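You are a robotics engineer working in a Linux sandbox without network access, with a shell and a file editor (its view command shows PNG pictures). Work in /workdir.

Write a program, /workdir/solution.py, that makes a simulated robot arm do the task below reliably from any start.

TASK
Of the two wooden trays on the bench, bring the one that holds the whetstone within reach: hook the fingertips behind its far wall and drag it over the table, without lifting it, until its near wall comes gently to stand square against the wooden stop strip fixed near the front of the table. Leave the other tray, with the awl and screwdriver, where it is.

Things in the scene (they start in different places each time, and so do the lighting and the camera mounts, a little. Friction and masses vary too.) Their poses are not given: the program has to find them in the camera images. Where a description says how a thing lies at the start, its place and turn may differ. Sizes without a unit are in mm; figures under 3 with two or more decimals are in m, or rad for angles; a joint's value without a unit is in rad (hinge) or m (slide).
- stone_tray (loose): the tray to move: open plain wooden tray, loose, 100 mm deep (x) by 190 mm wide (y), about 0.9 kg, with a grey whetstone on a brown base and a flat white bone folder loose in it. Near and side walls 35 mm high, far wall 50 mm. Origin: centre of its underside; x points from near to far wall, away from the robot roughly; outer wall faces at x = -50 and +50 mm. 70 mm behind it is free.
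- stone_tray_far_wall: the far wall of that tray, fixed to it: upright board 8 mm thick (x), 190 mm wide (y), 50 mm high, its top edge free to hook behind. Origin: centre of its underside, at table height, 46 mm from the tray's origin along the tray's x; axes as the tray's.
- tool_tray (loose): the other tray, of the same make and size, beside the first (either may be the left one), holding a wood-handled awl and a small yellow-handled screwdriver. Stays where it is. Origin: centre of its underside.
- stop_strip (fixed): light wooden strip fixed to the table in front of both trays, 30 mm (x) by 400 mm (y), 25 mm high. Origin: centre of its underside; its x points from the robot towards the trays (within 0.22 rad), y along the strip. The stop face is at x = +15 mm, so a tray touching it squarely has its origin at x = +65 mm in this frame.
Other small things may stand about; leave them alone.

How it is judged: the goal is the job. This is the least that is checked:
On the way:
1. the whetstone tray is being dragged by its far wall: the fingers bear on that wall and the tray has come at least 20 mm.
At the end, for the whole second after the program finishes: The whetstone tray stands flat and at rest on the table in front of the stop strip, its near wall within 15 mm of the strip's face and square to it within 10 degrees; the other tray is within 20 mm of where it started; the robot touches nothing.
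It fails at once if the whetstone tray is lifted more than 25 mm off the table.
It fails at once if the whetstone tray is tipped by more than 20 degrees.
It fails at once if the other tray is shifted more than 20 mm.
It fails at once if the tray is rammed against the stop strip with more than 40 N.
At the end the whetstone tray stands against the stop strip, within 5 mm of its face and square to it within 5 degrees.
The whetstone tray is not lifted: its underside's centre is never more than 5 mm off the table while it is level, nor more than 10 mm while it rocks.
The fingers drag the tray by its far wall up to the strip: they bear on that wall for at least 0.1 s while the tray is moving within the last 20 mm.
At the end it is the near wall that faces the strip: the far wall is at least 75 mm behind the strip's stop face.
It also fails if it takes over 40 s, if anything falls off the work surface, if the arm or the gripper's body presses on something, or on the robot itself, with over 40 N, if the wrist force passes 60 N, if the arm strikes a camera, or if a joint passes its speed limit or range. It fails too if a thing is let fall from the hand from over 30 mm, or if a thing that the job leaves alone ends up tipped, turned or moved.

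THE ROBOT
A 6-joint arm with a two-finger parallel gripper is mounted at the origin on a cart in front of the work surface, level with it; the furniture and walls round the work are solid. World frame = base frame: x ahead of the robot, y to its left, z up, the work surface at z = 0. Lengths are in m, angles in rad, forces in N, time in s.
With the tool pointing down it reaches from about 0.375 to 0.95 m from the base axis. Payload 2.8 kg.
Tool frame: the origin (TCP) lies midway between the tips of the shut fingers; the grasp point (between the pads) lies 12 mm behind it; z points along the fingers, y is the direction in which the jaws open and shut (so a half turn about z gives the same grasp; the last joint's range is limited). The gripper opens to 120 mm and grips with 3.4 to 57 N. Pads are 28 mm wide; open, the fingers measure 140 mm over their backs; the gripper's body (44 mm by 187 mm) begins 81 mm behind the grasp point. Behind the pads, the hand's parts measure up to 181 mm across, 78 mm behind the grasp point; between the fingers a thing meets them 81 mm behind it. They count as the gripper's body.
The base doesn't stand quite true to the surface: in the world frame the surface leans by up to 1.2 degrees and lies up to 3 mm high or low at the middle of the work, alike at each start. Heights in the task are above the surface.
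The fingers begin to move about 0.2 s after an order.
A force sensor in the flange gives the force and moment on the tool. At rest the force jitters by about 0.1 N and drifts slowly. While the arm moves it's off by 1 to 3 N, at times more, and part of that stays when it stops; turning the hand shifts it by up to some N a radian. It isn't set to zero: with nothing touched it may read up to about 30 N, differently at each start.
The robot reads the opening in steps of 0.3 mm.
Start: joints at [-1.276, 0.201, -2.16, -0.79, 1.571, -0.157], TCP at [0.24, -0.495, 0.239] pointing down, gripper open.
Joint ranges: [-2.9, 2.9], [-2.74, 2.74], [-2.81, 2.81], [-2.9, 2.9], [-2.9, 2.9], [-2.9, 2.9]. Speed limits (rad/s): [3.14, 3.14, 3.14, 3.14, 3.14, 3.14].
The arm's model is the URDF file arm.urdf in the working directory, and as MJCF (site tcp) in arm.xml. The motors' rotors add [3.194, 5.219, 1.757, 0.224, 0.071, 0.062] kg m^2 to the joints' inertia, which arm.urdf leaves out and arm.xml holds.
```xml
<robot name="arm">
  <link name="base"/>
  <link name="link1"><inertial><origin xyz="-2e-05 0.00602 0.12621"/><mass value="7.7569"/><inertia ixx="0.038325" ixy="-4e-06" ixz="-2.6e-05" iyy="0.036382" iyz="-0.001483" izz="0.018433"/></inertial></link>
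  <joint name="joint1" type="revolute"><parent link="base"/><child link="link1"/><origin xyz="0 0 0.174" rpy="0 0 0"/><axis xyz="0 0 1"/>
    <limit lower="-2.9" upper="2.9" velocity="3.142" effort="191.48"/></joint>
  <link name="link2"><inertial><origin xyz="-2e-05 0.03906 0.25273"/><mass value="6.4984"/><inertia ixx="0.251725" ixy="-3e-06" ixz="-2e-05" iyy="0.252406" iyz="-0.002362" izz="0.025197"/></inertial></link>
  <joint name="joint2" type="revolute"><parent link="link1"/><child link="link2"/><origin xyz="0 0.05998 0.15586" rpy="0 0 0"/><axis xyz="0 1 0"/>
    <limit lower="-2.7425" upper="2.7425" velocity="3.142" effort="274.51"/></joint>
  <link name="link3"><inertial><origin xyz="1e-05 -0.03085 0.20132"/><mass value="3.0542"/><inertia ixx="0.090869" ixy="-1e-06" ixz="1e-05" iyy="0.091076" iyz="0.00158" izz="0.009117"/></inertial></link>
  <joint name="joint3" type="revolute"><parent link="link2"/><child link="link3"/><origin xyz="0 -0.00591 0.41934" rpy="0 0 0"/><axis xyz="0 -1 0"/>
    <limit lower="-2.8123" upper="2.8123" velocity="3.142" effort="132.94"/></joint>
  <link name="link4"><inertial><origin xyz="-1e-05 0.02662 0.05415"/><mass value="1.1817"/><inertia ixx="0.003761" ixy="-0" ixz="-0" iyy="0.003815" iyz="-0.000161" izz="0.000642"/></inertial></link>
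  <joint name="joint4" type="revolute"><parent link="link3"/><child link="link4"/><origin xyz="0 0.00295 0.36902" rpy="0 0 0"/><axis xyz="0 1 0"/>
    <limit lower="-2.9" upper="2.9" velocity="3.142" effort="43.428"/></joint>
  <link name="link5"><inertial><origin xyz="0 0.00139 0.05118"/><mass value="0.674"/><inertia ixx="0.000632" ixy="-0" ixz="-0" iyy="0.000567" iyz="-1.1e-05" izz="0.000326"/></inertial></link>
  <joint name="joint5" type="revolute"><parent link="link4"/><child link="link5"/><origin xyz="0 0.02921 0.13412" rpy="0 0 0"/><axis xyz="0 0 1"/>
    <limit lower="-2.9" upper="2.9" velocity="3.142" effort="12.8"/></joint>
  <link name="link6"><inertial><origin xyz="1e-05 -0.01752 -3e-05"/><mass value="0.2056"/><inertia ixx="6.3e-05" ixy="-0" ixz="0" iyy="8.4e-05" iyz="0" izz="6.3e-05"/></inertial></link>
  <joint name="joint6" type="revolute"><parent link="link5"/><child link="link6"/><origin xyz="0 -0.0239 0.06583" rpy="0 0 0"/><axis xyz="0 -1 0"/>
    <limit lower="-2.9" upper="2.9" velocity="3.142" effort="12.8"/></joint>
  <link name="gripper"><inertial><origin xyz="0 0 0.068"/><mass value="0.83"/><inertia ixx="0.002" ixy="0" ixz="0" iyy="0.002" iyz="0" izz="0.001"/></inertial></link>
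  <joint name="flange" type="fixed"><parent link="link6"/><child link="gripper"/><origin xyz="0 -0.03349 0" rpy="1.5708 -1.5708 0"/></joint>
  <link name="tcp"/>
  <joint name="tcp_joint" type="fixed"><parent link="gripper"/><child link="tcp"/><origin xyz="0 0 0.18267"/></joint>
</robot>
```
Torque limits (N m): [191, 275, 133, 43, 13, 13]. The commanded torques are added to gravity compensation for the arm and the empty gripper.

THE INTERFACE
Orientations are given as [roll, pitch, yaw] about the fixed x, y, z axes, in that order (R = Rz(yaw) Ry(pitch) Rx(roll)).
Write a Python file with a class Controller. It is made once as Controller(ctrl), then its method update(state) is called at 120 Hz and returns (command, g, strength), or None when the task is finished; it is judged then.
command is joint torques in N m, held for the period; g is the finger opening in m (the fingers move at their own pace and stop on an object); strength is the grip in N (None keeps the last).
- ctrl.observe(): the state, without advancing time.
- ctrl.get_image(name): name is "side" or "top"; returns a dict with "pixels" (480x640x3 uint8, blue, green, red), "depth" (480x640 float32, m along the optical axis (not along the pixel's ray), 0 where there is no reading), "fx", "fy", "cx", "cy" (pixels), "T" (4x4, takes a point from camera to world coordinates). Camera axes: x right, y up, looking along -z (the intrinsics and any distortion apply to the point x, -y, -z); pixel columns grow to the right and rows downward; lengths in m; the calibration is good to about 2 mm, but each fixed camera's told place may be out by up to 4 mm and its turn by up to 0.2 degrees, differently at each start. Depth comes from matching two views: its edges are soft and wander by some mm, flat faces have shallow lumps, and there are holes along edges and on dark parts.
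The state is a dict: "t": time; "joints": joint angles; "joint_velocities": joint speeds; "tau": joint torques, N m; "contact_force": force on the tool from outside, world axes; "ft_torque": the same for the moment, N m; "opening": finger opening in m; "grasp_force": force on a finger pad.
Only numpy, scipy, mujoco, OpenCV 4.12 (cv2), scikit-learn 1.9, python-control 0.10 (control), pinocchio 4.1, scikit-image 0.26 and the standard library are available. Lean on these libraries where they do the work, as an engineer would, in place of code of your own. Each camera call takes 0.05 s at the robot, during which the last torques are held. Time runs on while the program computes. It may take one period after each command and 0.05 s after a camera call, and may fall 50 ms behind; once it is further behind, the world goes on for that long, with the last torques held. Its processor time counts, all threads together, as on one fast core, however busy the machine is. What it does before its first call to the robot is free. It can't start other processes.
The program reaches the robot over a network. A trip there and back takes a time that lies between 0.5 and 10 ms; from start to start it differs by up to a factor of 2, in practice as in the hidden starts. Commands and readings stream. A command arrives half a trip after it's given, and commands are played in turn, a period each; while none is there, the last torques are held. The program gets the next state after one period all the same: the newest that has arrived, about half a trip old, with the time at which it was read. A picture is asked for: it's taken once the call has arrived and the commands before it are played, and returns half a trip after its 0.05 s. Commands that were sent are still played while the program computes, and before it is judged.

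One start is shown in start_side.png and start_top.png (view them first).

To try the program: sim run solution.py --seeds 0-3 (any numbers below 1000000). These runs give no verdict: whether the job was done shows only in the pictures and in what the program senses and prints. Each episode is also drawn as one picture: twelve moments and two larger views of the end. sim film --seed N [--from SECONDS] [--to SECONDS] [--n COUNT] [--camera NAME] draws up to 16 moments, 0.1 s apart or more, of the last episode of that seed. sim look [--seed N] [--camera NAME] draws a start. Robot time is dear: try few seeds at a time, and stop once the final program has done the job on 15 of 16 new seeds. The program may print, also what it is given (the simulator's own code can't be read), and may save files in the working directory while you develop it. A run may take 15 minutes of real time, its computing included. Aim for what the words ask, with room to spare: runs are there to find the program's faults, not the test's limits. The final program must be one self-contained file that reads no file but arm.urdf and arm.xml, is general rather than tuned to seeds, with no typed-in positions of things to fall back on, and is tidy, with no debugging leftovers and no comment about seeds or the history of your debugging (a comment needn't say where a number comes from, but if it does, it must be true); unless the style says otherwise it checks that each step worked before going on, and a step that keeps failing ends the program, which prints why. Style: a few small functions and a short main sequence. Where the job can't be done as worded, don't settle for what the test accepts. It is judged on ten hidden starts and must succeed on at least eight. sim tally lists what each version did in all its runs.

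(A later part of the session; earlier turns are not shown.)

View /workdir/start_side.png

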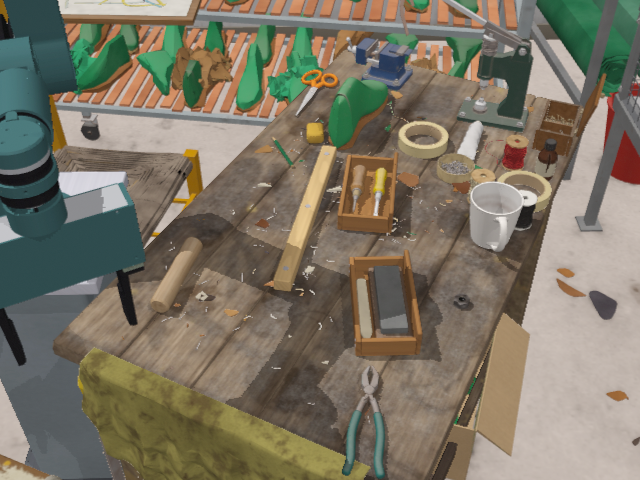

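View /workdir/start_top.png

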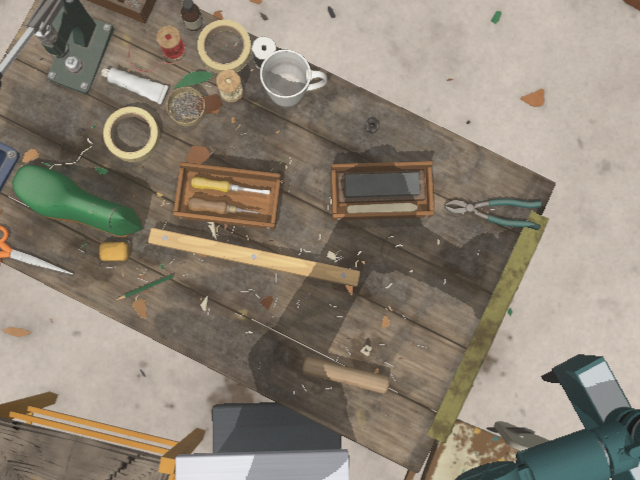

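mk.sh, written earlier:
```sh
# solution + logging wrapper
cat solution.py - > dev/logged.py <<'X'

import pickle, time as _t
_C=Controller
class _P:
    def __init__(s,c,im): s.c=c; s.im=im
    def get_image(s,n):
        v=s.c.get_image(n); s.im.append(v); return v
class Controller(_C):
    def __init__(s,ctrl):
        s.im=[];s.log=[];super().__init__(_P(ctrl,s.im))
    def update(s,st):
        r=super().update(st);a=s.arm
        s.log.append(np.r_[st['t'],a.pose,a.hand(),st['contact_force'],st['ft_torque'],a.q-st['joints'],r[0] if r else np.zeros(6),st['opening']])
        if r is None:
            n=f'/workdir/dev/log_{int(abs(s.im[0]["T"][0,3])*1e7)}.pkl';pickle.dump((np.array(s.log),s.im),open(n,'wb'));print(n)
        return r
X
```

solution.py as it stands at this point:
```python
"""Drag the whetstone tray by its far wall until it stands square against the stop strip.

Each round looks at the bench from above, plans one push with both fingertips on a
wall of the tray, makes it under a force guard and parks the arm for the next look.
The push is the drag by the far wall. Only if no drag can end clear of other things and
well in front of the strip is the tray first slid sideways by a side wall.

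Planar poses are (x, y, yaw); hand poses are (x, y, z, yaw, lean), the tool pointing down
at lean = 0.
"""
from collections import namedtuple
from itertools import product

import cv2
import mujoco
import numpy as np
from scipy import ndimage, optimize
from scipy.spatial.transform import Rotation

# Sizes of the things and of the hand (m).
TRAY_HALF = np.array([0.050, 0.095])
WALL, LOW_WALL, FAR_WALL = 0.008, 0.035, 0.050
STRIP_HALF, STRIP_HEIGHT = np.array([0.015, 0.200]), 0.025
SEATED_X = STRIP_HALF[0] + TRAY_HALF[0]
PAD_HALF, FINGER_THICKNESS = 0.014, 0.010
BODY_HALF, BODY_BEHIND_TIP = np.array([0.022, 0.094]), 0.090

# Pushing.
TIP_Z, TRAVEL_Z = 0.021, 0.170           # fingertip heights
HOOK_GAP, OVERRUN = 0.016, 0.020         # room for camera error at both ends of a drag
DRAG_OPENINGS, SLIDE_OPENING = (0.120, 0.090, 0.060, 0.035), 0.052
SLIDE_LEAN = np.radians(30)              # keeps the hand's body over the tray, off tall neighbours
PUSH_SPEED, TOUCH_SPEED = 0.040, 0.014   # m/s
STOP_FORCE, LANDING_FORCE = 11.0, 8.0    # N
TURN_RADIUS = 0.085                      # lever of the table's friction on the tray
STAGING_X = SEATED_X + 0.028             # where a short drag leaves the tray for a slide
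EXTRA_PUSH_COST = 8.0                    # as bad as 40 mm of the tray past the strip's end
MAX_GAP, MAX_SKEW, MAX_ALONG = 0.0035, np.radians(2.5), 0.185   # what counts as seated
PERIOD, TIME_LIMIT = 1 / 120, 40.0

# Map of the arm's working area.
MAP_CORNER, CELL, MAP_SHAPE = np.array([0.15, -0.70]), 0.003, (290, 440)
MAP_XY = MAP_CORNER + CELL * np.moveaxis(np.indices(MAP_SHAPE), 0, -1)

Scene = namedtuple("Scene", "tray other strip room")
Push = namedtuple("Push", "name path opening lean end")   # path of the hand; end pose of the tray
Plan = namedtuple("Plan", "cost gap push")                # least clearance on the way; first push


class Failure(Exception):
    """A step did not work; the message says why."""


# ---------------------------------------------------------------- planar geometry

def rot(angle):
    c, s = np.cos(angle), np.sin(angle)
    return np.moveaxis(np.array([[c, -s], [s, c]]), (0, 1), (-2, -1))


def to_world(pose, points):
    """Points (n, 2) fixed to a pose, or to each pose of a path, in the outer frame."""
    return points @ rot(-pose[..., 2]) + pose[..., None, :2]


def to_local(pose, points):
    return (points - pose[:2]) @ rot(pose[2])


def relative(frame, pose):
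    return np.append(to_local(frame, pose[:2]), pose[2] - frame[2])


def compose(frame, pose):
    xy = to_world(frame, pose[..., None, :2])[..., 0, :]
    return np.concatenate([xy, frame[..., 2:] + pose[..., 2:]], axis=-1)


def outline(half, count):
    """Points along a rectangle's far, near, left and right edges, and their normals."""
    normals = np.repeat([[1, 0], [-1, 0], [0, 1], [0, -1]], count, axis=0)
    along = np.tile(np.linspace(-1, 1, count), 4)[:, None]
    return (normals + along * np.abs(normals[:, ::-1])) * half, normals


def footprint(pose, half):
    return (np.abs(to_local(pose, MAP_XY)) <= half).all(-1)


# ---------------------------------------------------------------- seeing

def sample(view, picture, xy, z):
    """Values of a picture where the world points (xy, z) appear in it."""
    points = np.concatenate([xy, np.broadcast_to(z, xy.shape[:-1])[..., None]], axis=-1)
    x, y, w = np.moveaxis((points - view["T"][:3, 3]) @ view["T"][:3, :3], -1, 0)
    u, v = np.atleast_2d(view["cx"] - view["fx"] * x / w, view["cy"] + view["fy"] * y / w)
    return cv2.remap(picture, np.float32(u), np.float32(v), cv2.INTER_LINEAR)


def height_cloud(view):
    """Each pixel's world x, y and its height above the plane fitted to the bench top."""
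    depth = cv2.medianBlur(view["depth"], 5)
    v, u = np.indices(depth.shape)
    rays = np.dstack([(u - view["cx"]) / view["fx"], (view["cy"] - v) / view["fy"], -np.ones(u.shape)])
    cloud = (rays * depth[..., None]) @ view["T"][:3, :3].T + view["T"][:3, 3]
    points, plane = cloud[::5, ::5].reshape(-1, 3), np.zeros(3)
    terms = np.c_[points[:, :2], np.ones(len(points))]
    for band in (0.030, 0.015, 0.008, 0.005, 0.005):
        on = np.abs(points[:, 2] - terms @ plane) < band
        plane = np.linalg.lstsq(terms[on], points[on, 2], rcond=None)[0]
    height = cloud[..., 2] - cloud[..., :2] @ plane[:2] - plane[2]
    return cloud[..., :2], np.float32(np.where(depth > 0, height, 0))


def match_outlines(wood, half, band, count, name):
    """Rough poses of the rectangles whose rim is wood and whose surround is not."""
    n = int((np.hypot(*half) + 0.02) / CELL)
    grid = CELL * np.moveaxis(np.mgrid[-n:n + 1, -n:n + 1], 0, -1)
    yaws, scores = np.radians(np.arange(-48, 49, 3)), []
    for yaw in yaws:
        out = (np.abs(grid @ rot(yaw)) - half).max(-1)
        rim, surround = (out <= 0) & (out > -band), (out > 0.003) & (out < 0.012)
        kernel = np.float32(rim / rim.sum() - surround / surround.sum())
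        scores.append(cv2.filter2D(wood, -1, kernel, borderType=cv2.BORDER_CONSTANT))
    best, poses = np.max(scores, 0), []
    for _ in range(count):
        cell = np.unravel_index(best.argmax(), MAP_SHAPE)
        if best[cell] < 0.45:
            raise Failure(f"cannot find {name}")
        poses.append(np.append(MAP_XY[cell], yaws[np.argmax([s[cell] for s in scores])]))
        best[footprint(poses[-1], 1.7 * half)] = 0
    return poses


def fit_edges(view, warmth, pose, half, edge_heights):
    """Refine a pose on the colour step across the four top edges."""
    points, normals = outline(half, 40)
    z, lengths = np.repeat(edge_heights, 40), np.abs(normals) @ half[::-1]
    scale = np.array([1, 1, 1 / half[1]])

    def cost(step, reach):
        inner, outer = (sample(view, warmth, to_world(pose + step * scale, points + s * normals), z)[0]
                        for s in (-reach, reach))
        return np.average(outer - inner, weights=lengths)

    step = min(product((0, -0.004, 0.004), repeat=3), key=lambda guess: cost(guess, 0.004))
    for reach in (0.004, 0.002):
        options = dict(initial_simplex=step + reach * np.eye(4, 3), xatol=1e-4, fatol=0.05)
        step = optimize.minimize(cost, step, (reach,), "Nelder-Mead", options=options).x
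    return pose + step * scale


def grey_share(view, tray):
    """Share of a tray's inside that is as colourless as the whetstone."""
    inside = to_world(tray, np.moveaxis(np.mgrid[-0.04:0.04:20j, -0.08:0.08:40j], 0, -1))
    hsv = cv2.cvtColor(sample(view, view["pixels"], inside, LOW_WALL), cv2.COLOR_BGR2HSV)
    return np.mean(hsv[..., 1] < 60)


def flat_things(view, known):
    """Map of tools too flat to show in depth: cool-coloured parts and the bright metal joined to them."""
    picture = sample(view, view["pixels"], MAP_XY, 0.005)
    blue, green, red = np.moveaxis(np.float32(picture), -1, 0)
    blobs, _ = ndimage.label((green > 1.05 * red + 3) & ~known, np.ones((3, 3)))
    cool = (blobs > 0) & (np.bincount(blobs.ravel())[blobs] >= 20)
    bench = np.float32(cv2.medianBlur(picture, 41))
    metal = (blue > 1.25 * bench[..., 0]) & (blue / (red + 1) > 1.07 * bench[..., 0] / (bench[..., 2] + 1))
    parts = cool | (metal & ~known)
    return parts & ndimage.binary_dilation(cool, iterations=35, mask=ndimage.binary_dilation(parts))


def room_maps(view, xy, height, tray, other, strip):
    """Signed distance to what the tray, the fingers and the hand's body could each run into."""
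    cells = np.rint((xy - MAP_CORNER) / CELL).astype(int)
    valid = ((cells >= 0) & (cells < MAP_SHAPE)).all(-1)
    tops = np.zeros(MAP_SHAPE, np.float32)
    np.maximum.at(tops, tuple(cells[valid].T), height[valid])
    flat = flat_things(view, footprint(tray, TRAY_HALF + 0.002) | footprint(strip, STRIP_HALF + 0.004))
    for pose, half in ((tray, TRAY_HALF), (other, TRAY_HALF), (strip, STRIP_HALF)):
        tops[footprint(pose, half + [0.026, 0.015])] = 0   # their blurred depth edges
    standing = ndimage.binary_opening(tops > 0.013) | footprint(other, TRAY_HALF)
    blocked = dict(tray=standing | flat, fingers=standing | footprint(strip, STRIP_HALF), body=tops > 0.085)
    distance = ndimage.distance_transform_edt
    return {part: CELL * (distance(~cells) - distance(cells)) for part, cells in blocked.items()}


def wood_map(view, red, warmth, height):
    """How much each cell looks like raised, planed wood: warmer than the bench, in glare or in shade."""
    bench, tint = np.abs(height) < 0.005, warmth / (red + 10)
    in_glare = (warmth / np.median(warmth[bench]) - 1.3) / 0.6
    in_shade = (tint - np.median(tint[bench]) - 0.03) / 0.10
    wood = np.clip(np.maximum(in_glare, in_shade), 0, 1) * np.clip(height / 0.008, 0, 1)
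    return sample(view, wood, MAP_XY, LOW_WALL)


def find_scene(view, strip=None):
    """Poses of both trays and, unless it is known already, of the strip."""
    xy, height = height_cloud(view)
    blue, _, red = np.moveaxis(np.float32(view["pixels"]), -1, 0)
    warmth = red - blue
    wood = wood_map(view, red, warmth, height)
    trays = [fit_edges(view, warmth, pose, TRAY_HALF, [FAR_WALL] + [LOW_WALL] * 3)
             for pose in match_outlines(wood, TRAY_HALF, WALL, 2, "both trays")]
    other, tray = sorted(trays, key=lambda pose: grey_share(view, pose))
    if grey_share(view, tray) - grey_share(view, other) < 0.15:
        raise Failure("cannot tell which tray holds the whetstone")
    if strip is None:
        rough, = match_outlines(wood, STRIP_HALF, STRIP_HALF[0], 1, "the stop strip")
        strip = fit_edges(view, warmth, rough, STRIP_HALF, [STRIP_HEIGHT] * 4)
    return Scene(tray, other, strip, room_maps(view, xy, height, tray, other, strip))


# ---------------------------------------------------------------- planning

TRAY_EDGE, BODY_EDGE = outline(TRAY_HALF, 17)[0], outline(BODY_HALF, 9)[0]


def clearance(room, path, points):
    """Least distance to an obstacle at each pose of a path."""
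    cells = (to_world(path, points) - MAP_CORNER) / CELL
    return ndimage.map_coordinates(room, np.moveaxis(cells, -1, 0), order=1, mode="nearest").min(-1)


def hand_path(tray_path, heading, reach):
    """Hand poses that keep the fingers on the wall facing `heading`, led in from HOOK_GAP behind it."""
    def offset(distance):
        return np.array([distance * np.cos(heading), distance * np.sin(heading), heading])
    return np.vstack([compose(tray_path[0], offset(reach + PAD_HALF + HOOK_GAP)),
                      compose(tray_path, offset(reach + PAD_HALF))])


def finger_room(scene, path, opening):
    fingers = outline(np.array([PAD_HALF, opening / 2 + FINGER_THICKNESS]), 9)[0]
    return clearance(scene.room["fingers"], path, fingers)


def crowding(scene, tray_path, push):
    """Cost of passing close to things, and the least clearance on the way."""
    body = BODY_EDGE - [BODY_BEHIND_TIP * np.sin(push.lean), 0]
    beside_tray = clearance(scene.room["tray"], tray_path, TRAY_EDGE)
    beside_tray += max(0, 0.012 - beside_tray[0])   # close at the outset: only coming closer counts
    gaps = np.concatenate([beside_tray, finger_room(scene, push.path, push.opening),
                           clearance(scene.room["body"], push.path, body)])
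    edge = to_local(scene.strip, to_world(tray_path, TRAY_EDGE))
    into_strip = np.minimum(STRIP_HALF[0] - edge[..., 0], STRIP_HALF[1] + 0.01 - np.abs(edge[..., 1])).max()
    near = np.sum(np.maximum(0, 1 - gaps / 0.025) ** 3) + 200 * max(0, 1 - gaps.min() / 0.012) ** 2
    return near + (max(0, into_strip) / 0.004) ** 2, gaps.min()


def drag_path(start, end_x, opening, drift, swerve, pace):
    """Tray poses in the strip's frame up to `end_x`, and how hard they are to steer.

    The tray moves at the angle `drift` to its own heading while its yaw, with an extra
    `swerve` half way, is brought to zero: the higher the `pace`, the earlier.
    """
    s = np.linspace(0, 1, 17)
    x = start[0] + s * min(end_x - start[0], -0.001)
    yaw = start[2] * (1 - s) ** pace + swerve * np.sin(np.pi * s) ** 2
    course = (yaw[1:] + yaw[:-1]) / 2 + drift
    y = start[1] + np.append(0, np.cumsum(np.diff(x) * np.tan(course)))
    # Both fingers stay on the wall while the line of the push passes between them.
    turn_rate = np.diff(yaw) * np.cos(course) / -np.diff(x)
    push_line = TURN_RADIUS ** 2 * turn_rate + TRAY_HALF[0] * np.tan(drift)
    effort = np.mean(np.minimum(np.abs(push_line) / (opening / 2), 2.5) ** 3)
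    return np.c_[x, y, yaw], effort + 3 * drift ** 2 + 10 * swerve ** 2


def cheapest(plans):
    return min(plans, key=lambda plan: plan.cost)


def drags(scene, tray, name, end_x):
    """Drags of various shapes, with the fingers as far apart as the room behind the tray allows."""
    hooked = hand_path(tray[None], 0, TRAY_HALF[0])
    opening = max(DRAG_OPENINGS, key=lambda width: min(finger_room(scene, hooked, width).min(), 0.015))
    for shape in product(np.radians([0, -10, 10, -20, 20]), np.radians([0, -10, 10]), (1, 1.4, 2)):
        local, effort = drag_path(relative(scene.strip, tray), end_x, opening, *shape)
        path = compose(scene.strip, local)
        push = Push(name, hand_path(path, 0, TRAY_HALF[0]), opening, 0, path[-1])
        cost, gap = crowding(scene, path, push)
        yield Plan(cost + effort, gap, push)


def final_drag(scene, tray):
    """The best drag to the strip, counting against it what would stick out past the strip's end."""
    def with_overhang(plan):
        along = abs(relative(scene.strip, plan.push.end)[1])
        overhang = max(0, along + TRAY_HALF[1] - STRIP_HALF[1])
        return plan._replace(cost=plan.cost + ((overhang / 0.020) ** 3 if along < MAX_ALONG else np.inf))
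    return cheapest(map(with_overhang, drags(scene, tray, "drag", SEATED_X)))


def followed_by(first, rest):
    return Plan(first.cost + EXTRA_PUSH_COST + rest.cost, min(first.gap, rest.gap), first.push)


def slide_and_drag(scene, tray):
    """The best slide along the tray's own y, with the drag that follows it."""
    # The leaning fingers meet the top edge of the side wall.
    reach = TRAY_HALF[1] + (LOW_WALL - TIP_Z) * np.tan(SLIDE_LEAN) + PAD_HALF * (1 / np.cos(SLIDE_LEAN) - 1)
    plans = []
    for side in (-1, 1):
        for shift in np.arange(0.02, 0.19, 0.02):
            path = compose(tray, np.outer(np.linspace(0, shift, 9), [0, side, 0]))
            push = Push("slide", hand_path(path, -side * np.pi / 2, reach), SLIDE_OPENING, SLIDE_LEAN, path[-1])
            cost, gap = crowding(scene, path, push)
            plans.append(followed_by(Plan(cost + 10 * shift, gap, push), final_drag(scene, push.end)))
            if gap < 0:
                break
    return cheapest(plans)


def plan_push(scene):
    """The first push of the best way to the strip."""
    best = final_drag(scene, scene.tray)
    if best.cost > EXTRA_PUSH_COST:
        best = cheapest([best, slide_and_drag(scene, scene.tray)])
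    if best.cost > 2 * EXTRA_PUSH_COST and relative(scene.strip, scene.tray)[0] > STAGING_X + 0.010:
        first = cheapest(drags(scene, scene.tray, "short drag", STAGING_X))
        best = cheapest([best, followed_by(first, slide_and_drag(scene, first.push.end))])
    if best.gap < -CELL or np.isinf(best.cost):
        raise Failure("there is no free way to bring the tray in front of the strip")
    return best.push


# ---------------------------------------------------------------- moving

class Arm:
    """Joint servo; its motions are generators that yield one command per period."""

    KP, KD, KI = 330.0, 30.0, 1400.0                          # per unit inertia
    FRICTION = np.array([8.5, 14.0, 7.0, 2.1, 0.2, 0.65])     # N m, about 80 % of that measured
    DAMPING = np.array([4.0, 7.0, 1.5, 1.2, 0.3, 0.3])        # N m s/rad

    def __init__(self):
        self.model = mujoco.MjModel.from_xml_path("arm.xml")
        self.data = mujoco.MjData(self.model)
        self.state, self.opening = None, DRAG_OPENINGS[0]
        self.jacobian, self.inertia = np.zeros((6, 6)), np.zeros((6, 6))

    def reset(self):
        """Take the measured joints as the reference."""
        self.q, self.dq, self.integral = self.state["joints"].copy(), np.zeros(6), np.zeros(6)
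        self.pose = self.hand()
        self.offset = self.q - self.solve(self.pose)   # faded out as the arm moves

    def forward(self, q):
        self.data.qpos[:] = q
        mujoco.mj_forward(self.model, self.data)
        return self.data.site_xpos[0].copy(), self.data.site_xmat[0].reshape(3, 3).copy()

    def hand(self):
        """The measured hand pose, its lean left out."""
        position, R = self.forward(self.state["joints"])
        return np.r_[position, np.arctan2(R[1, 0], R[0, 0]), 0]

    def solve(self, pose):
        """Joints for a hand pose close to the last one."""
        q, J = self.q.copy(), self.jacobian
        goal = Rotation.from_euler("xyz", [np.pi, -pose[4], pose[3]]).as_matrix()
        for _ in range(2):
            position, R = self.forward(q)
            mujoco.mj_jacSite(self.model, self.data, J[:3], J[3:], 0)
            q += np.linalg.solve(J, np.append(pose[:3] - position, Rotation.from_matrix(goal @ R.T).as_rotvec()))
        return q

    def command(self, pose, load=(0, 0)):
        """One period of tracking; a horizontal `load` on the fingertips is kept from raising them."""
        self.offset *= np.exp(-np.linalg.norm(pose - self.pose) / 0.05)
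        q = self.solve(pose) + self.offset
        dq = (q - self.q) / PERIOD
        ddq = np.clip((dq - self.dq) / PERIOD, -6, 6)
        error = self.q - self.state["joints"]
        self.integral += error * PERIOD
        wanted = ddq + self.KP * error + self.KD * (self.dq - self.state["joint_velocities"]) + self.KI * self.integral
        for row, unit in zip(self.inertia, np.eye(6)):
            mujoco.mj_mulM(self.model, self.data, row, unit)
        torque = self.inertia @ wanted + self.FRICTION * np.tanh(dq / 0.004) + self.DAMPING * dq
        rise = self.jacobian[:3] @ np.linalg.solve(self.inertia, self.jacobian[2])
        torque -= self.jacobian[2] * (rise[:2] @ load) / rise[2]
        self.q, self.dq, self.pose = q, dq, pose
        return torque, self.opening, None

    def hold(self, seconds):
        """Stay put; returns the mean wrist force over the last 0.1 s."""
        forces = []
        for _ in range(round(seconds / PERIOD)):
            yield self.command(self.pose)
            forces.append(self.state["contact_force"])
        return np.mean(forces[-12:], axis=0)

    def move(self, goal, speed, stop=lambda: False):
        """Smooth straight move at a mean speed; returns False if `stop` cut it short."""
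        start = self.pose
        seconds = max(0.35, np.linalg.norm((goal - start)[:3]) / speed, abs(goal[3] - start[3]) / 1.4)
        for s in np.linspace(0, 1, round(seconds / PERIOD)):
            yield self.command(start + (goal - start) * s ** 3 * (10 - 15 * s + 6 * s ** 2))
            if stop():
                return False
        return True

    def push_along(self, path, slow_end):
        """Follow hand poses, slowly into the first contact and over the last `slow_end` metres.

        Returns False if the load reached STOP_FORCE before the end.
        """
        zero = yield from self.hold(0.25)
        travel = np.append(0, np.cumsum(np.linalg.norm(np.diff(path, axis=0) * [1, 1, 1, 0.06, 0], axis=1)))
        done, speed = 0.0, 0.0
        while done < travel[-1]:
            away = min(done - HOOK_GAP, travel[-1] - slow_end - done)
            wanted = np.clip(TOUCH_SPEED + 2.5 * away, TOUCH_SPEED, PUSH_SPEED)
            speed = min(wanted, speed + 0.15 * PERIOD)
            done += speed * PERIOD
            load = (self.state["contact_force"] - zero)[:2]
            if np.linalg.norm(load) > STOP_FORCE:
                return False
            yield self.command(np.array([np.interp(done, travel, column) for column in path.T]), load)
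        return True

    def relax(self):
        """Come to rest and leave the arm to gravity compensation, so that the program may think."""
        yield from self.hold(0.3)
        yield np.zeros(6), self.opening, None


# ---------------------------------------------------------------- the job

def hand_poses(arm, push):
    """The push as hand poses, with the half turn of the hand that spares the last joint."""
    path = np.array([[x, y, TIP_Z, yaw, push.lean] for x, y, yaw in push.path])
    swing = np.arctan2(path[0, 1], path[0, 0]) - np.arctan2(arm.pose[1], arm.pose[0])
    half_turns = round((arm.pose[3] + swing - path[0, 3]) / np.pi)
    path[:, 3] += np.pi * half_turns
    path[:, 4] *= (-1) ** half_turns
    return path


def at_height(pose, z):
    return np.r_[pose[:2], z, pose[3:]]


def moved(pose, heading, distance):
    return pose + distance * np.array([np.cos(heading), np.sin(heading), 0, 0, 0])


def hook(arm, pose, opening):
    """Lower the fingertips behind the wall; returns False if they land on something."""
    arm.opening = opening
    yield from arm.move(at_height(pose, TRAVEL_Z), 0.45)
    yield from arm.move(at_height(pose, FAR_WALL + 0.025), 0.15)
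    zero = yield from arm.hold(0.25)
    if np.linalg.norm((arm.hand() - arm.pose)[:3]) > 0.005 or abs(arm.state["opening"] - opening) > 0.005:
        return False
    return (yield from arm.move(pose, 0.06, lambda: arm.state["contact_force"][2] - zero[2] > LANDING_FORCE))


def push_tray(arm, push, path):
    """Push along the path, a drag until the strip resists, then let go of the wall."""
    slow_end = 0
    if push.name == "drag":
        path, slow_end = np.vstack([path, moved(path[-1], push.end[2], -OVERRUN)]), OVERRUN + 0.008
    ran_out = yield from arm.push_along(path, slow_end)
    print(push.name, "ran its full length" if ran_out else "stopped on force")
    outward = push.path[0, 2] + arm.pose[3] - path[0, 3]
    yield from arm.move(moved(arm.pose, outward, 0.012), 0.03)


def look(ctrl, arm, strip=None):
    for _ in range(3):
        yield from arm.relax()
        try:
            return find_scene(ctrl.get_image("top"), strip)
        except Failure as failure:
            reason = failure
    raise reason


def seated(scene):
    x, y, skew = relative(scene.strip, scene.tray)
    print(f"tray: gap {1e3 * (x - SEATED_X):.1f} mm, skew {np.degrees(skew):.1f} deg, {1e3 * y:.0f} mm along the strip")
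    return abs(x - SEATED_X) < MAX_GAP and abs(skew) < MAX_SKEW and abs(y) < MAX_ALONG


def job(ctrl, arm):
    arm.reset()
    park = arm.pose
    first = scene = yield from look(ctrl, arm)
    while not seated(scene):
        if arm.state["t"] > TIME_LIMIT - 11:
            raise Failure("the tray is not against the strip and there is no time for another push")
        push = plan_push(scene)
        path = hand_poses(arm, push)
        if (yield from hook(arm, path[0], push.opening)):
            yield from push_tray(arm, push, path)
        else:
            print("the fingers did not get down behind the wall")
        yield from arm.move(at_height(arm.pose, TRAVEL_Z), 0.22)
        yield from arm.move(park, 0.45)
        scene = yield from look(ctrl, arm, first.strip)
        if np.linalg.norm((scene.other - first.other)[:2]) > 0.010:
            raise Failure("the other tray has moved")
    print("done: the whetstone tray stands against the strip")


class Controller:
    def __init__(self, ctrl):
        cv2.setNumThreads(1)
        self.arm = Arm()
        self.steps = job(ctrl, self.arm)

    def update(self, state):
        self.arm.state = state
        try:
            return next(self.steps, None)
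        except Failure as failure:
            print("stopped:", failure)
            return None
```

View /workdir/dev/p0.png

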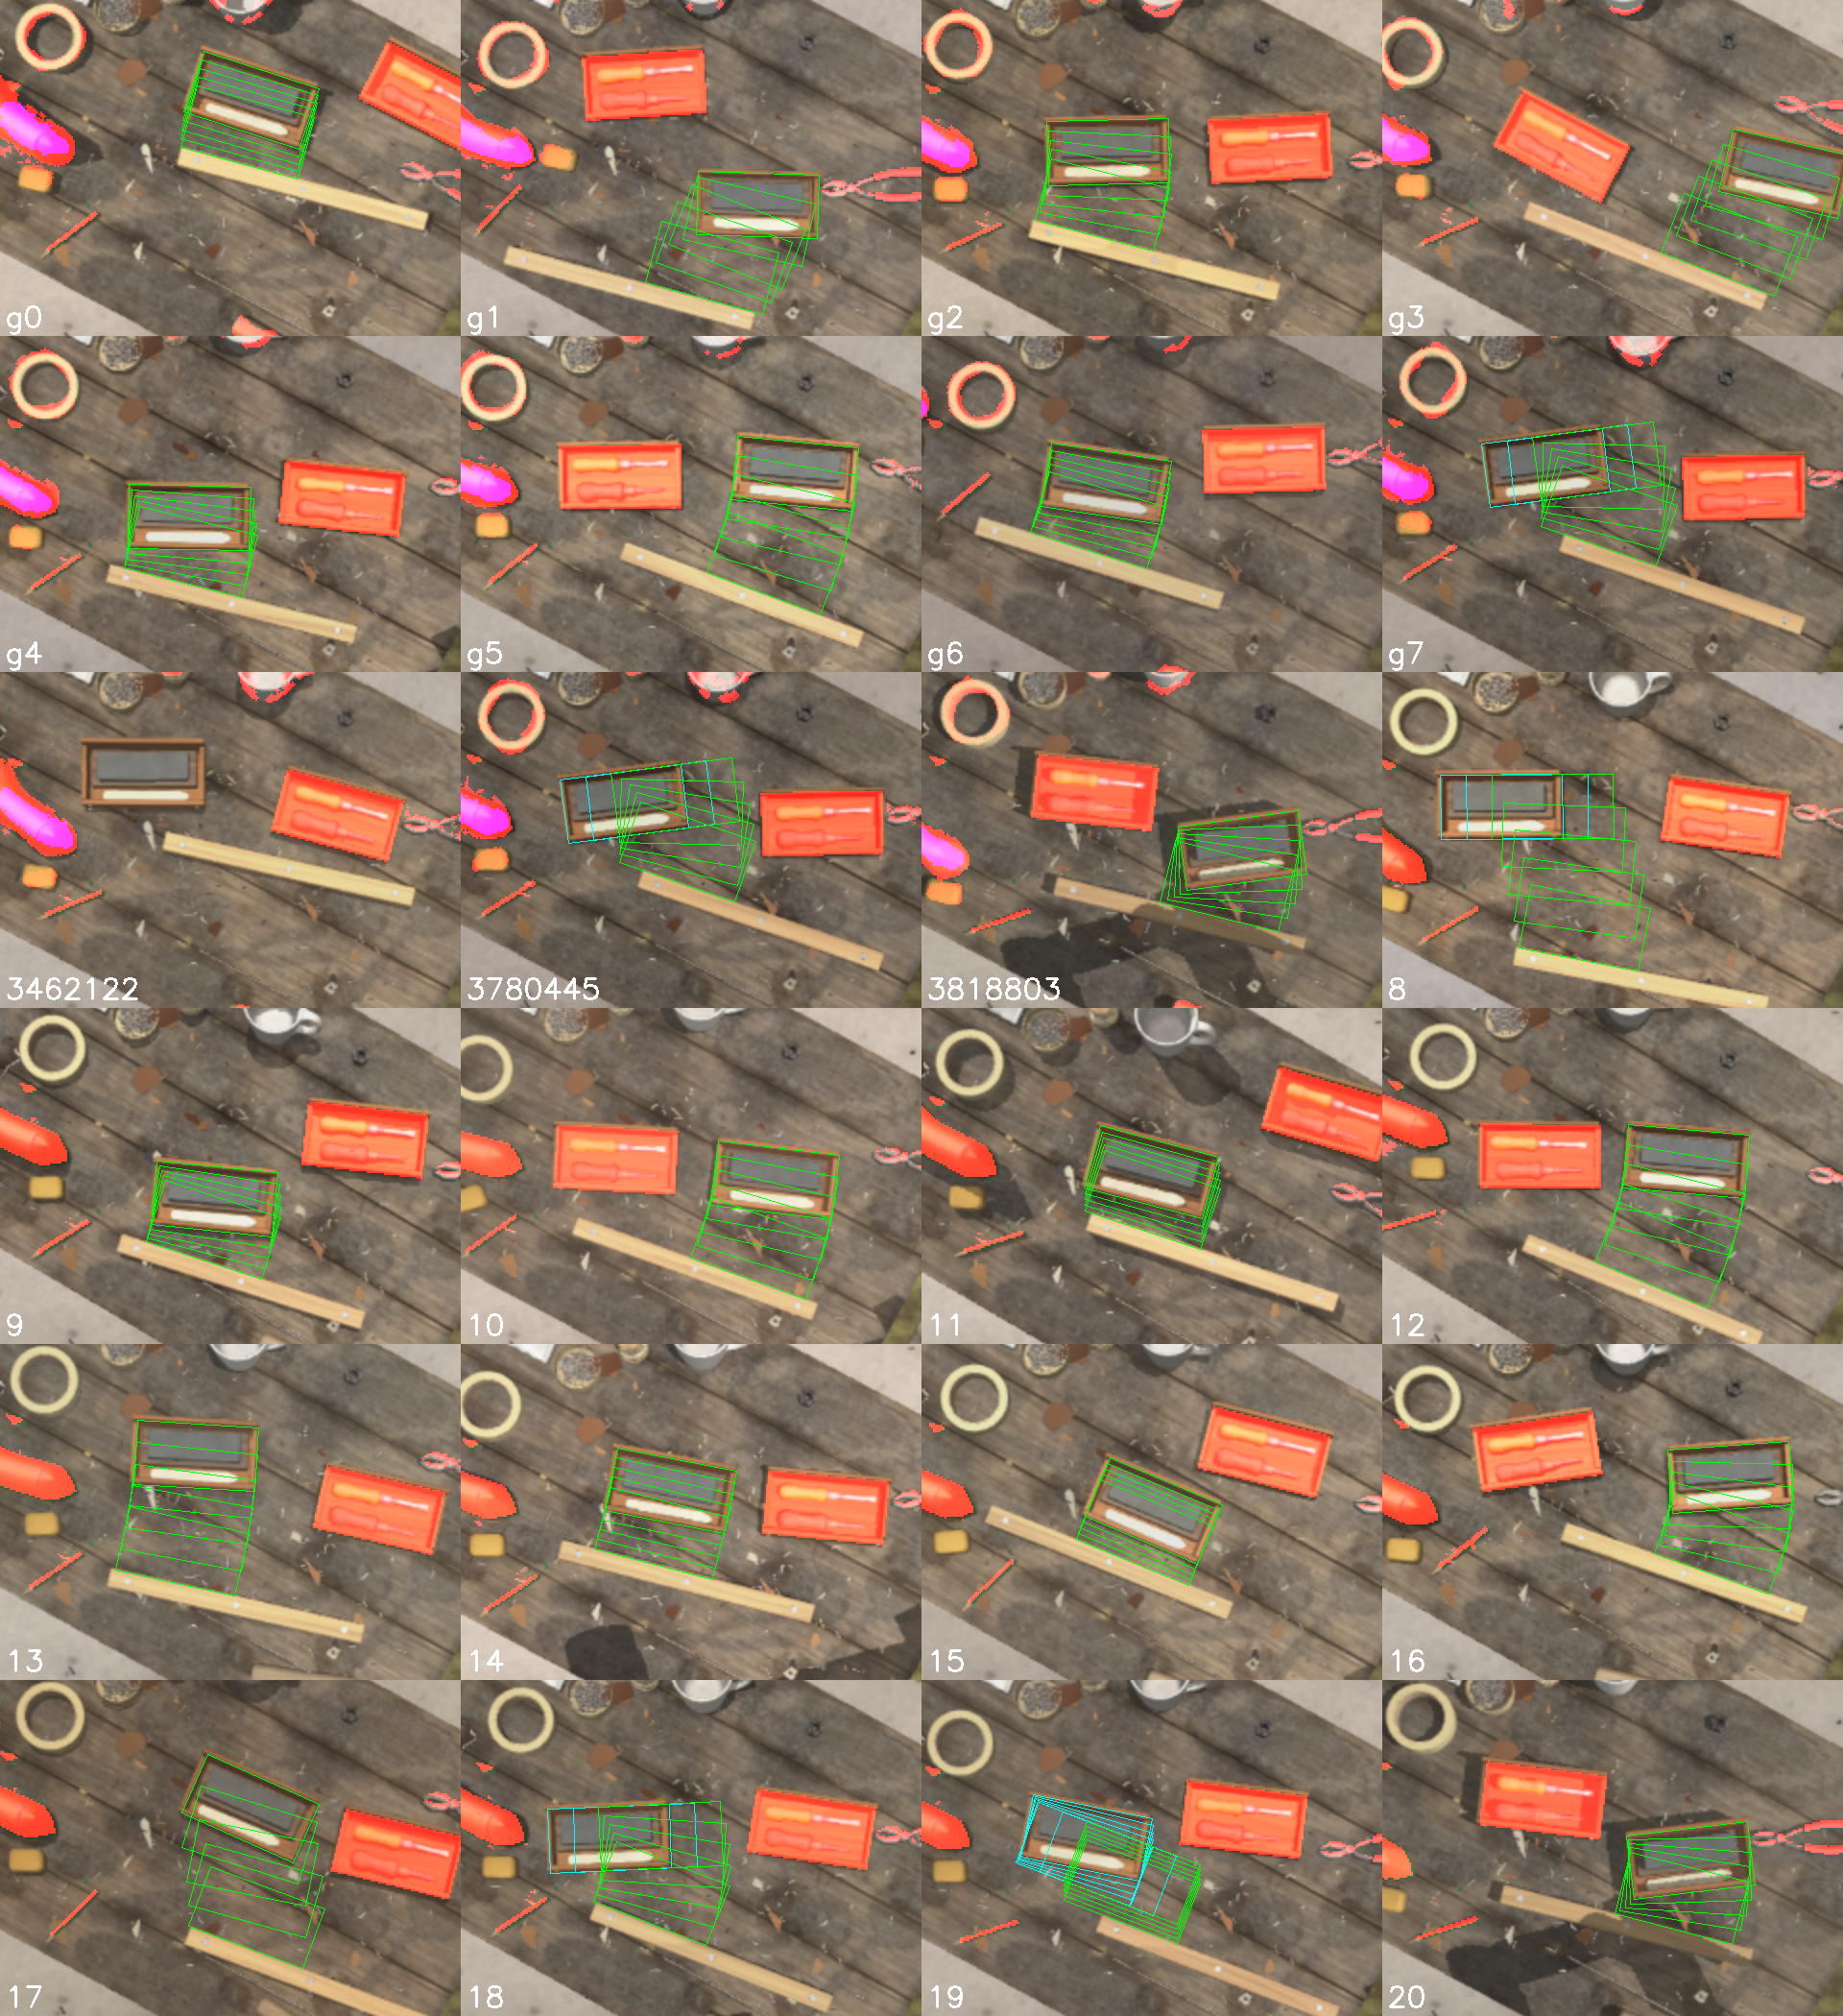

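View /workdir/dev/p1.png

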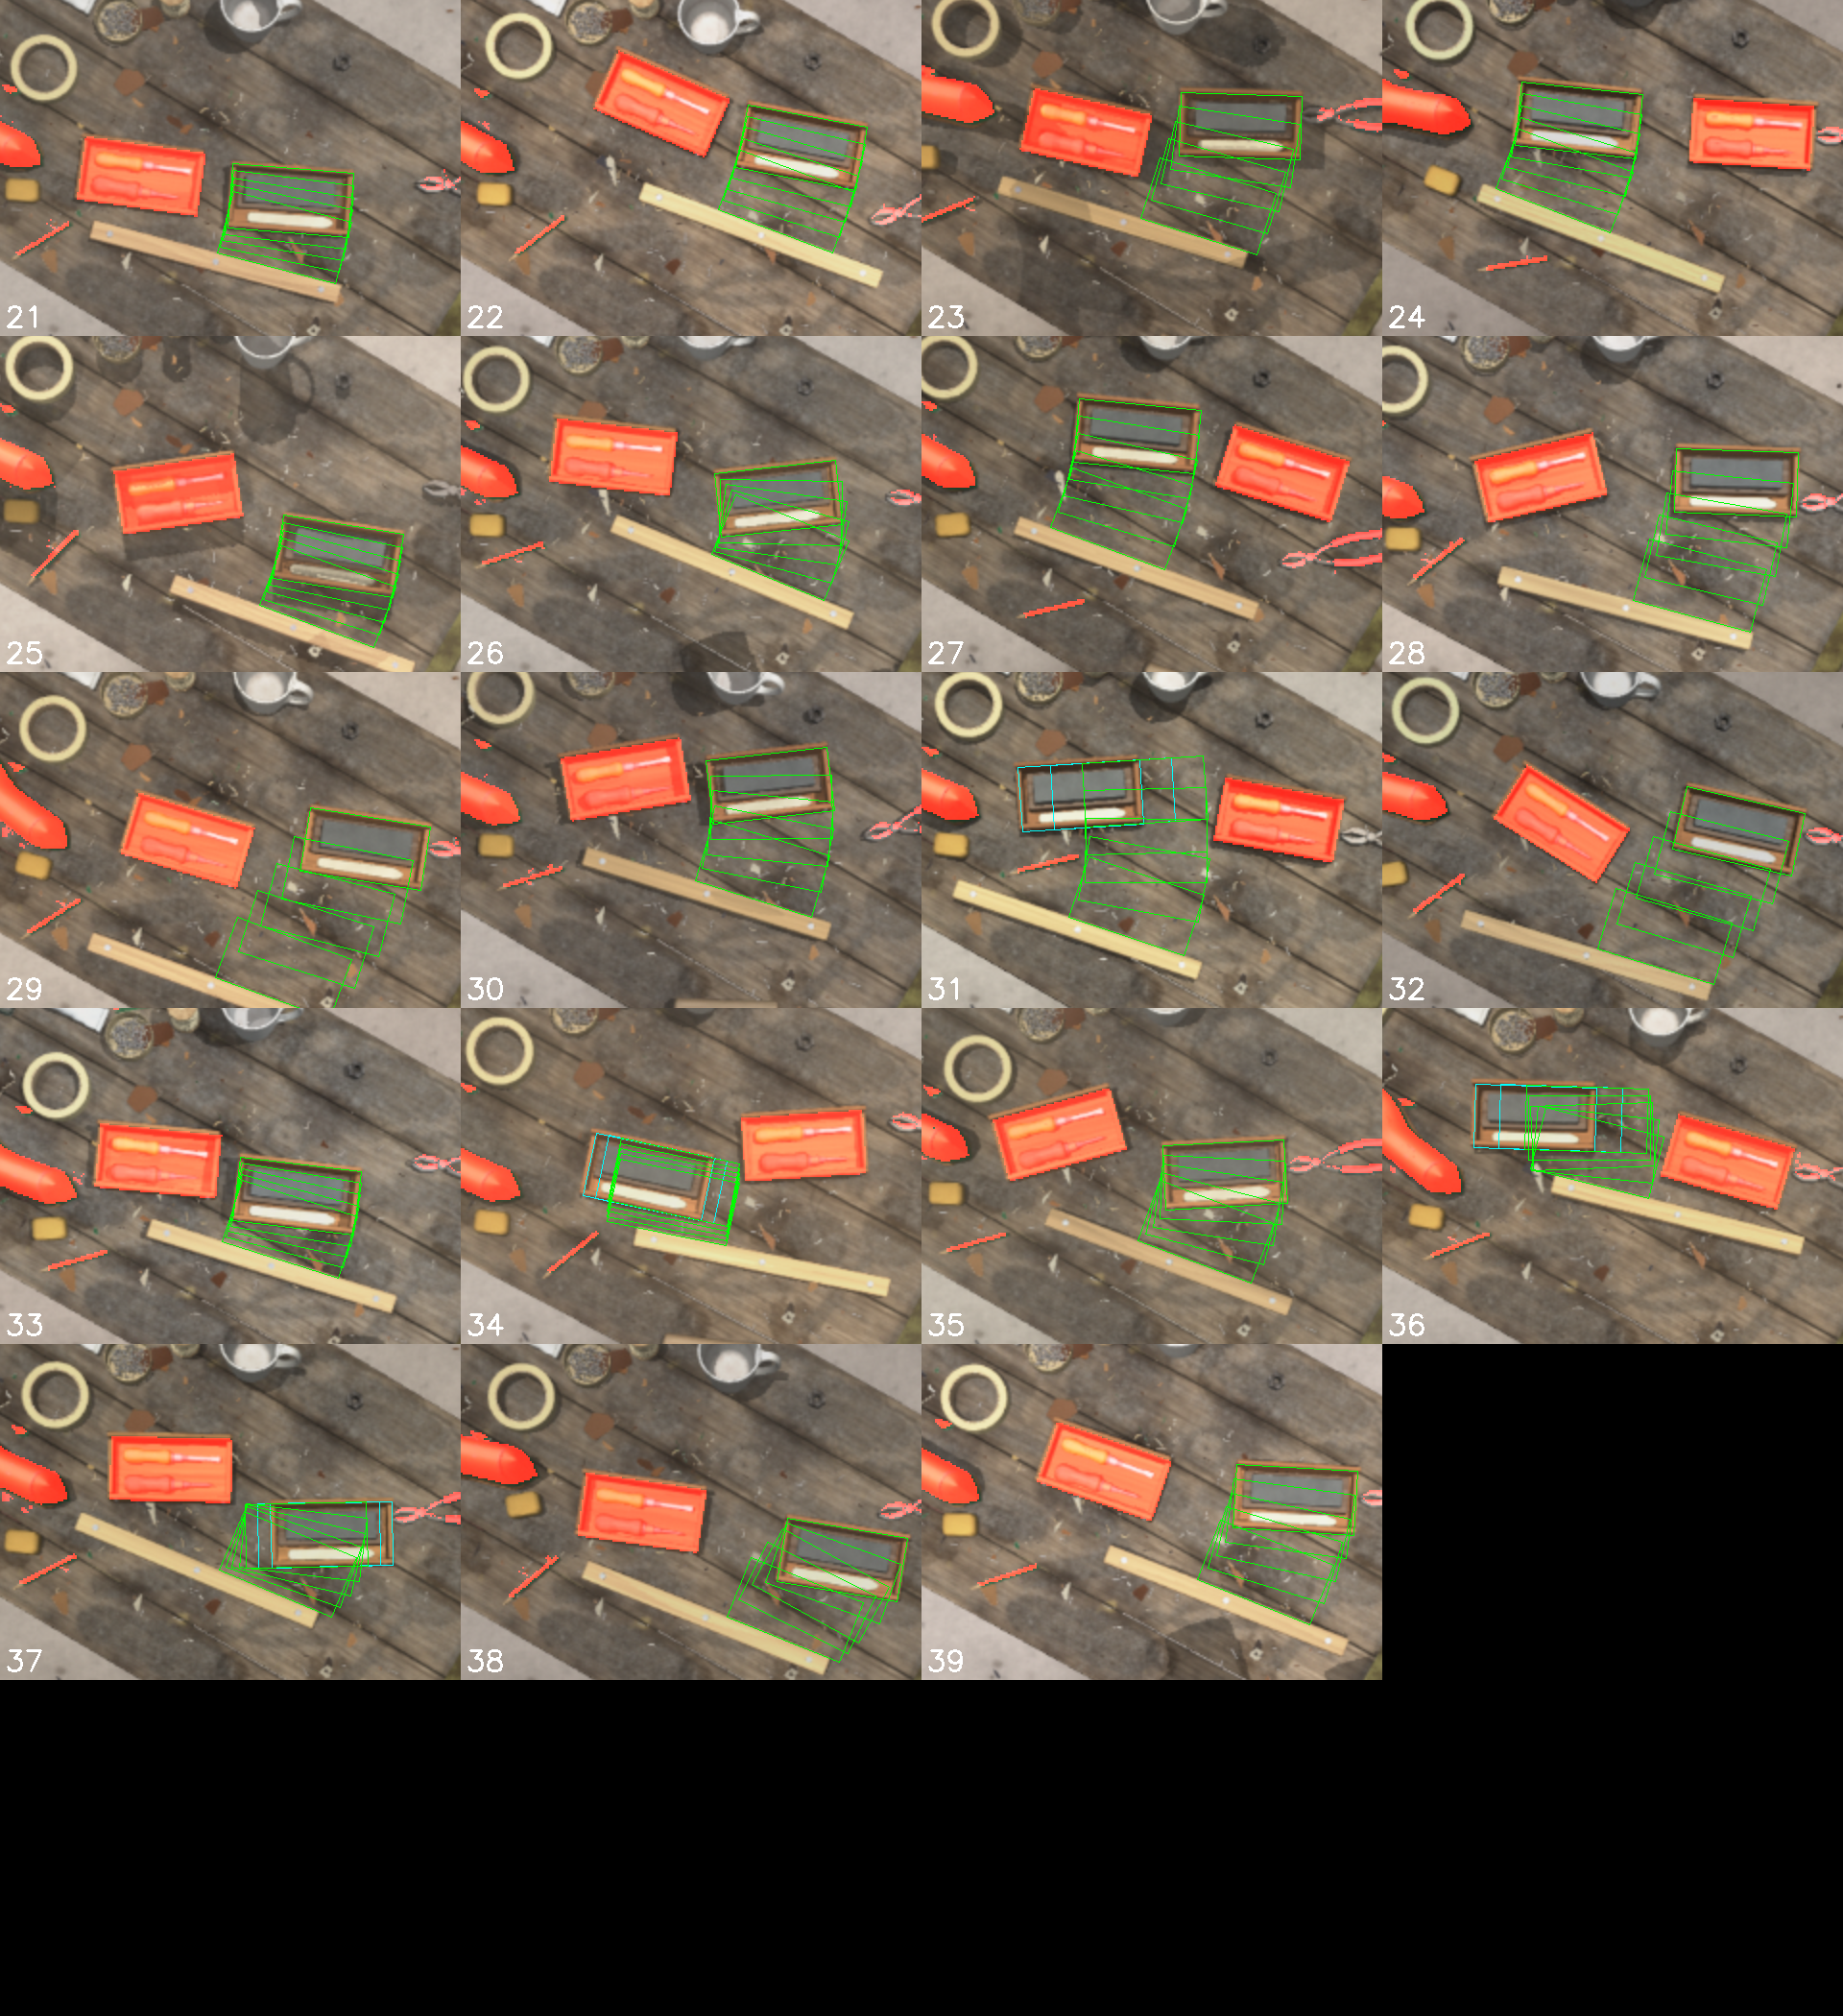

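```bash
cd /workdir; cat > dev/d2.py <<'E'
import sys,pickle;sys.path.insert(0,'/workdir')
from solution import *
np.set_printoptions(precision=0,suppress=True,linewidth=200)
v=pickle.load(open('dev/old/log_3462122.pkl','rb'))[1][0];sc=find_scene(v);xy,h=height_cloud(v)
l=to_local(sc.tray,xy)
ys=np.arange(.07,.2,.01);print('    ',ys*1e3)
for x in np.arange(0,-.14,-.01):
    print(int(x*1e3),np.array([h[(np.abs(l-[x,y])<.005).all(-1)].max(initial=0) for y in ys])*1e3)
p=slide_and_drag(sc,sc.tray);print(p.cost,p.gap)
P=hand_path(sc.tray[None],np.pi/2,.105);print(clearance(sc.room['body'],P,BODY_EDGE-[.045,0])*1e3,finger_room(sc,P,.052)*1e3)
E
python3 dev/d2.py
```

```text
     [ 70.  80.  90. 100. 110. 120. 130. 140. 150. 160. 170. 180. 190.]
0 [35. 29. 30. 26.  8.  2.  0.  0.  0.  0.  1.  0.  0.]
-10 [33. 29. 30. 23.  7.  1.  0.  0.  0.  1.  0.  0.  2.]
-20 [30. 25. 26. 22.  6.  0.  0.  0.  0.  0.  0.  0. 35.]
-30 [13. 19. 27. 22.  7.  0.  0.  0.  0.  1.  7. 45. 70.]
-40 [22. 22. 26. 21.  7.  0.  0.  0.  3. 21. 49. 83. 98.]
-50 [ 21.  24.  24.  18.   5.   0.   0.  13.  41.  65.  91. 107. 110.]
-60 [  4.   5.   5.   2.   0.   3.  55.  74.  91. 106. 114. 116. 115.]
-70 [  3.   2.   0.   0.   1.  68.  96. 105. 114. 114. 116. 117. 115.]
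-80 [  2.   2.   1.   0.  56. 100. 116. 118. 118. 116. 115. 114. 111.]
-90 [  1.   2.   2.   4.  91. 111. 117. 118. 117. 115. 113. 104.  86.]
-100 [  0.   1.   1.   6.  98. 110. 114. 115. 114. 110.  99.  52.  34.]
-110 [  0.   0.   0.   5.  96. 105. 106. 106. 104.  93.  80.  36.   4.]
-120 [ 0.  0.  0.  0. 67. 77. 75. 73. 62. 48. 25.  4.  0.]
-130 [ 0.  1.  0.  1.  5. 10. 17. 18. 17. 14.  5.  0.  0.]
-140 [2. 2. 1. 3. 4. 5. 6. 7. 5. 4. 1. 0. 0.]
inf -0.002372160673883627
[-2. 17.] [13. 22.]
```

```bash
cd /workdir; python3 - <<'E'
s=open('solution.py').read()
def rep(a,b):
    global s
    assert a in s,a
    s=s.replace(a,b)
rep("PAD_HALF * (1 / np.cos(SLIDE_LEAN) - 1)","PAD_HALF * (np.cos(SLIDE_LEAN) - 1)")
rep("    path = np.array([[x, y, TIP_Z, yaw,","    z = TIP_Z + PAD_HALF * np.sin(push.lean)\n    path = np.array([[x, y, z, yaw,")
rep("# fingertip heights","# heights of the fingertips' lowest edge")
rep("BODY_EDGE - [BODY","BODY_EDGE * [np.cos(push.lean), 1] - [BODY")
rep("mask=ndimage.binary_dilation(parts))","mask=ndimage.binary_dilation(parts, iterations=2))")
open('solution.py','w').write(s)
E
python3 dev/plan.py | grep -v "^[0-9g]* \[[^|]*| c=[012]\.[0-9] gap=[2-9]"; sh dev/mk.sh; rm dev/log_*; sim run dev/logged.py --seeds 19,36,37
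```

```text
g0 [115. 115.  -3.] | c=0.2 gap=16 drag 0.09 -> [ 65. 108.   0.] 0.0s
g1 [ 179. -157.   13.] | c=1.7 gap=12 drag 0.12 -> [  65. -114.    0.] 0.0s
g7 [104. 262.  26.] | c=inf gap=61 slide 0.052 -> [141. 187.  26.] 0.4s | c=9.0 gap=12 drag 0.12 -> [ 65. 144.   0.] 0.1s
3462122 [ 94. 253.  12.] | c=inf gap=21 slide 0.052 -> [112. 171.  12.] 0.2s | c=10.9 gap=12 drag 0.12 -> [ 65. 148.   0.] 0.1s
3780445 [104. 261.  26.] | c=inf gap=61 slide 0.052 -> [141. 186.  26.] 0.4s | c=8.4 gap=12 drag 0.12 -> [ 65. 143.   0.] 0.1s
3818803 [125. -68.  22.] | c=2.2 gap=12 drag 0.12 -> [ 65. -58.   0.] 0.0s
8 [225. 267.  12.] | c=382.9 gap=-4 slide 0.052 -> [242. 185.  12.] 0.2s | c=0.4 gap=37 drag 0.12 -> [65. 99.  0.] 0.0s
15 [102. -34.  -1.] | c=1.0 gap=11 drag 0.035 -> [ 65. -33.   0.] 0.0s
17 [221. 183.  -3.] | c=1.0 gap=15 drag 0.12 -> [ 65. 113.   0.] 0.0s
18 [115. 216.  24.] | c=49.6 gap=19 slide 0.052 -> [149. 140.  24.] 0.2s | c=0.2 gap=25 drag 0.12 -> [ 65. 105.   0.] 0.0s
19 [118. 266.  10.] | c=inf gap=48 short drag 0.12 -> [ 93. 260.   0.] 0.3s | c=inf gap=43 slide 0.052 -> [ 93. 176.   0.] 0.2s | c=29.6 gap=16 drag 0.035 -> [ 65. 166.   0.] 0.3s
20 [126. -70.  22.] | c=2.0 gap=12 drag 0.12 -> [ 65. -71.   0.] 0.0s
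28 [ 235. -118.   13.] | c=0.4 gap=13 drag 0.12 -> [  65. -104.    0.] 0.0s
29 [ 284. -151.   11.] | c=0.6 gap=12 drag 0.12 -> [ 65. -95.   0.] 0.0s
31 [201.  64.  23.] | c=325.8 gap=-3 slide 0.052 -> [241. -32.  23.] 0.3s | c=23.5 gap=8 drag 0.12 -> [ 65. -71.   0.] 0.4s
32 [ 255. -171.    4.] | c=0.6 gap=12 drag 0.12 -> [  65. -107.    0.] 0.0s
34 [ 96. 201.  -1.] | c=inf gap=20 slide 0.052 -> [ 96. 157.  -1.] 0.2s | c=14.6 gap=12 drag 0.12 -> [ 65. 151.   0.] 0.1s
35 [159. -33.  24.] | c=1.2 gap=12 drag 0.12 -> [ 65. -36.   0.] 0.0s
36 [ 95. 254.  12.] | c=inf gap=26 slide 0.052 -> [113. 172.  12.] 0.2s | c=11.2 gap=13 drag 0.12 -> [ 65. 149.   0.] 0.1s
37 [ 134. -171.   24.] | c=19.7 gap=12 slide 0.052 -> [ 116. -131.   24.] 0.2s | c=3.3 gap=19 drag 0.12 -> [  65. -124.    0.] 0.0s
39 [188. -41.  18.] | c=0.6 gap=13 drag 0.12 -> [ 65. -39.   0.] 0.0s
seed 19: ran (31.53 s, 2.18 s of it while the program computed)
  peaks (forces smoothed over 0.04 s; joint_speed as a share of its limit): {'wrist_N': 5.86, 'joint_speed': 0.56}
  printed:
    tray: gap 53.1 mm, skew 9.7 deg, 267 mm along the strip
    short drag ran its full length
    tray: gap 26.7 mm, skew -0.2 deg, 261 mm along the strip
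    slide ran its full length
    tray: gap 28.6 mm, skew 0.8 deg, 189 mm along the strip
    slide ran its full length
    tray: gap 28.9 mm, skew 1.0 deg, 175 mm along the strip
    stopped: the tray is not against the strip and there is no time for another push
    /workdir/dev/log_3559509.pkl
seed 36: ran (23.38 s, 1.34 s of it while the program computed)
  peaks (forces smoothed over 0.04 s; joint_speed as a share of its limit): {'wrist_N': 10.3, 'joint_speed': 0.52}
  printed:
    tray: gap 29.4 mm, skew 12.3 deg, 253 mm along the strip
    slide ran its full length
    tray: gap 46.7 mm, skew 12.4 deg, 175 mm along the strip
    drag stopped on force
    tray: gap 1.1 mm, skew 0.7 deg, 147 mm along the strip
    done: the whetstone tray stands against the strip
    /workdir/dev/log_3462122.pkl
seed 37: ran (19.76 s, 1.3 s of it while the program computed)
  peaks (forces smoothed over 0.04 s; joint_speed as a share of its limit): {'wrist_N': 12.06, 'joint_speed': 0.89}
  printed:
    tray: gap 69.0 mm, skew 24.0 deg, -169 mm along the strip
    slide ran its full length
    tray: gap 53.3 mm, skew 23.9 deg, -134 mm along the strip
    drag stopped on force
    tray: gap 0.9 mm, skew -0.1 deg, -124 mm along the strip
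    done: the whetstone tray stands against the strip
    /workdir/dev/log_3786641.pkl
seed 19 drawn, picture: /workdir/pics/film_16_19.png
seed 36 drawn, picture: /workdir/pics/film_16_36.png
seed 37 drawn, picture: /workdir/pics/film_16_37.png
3 run
```

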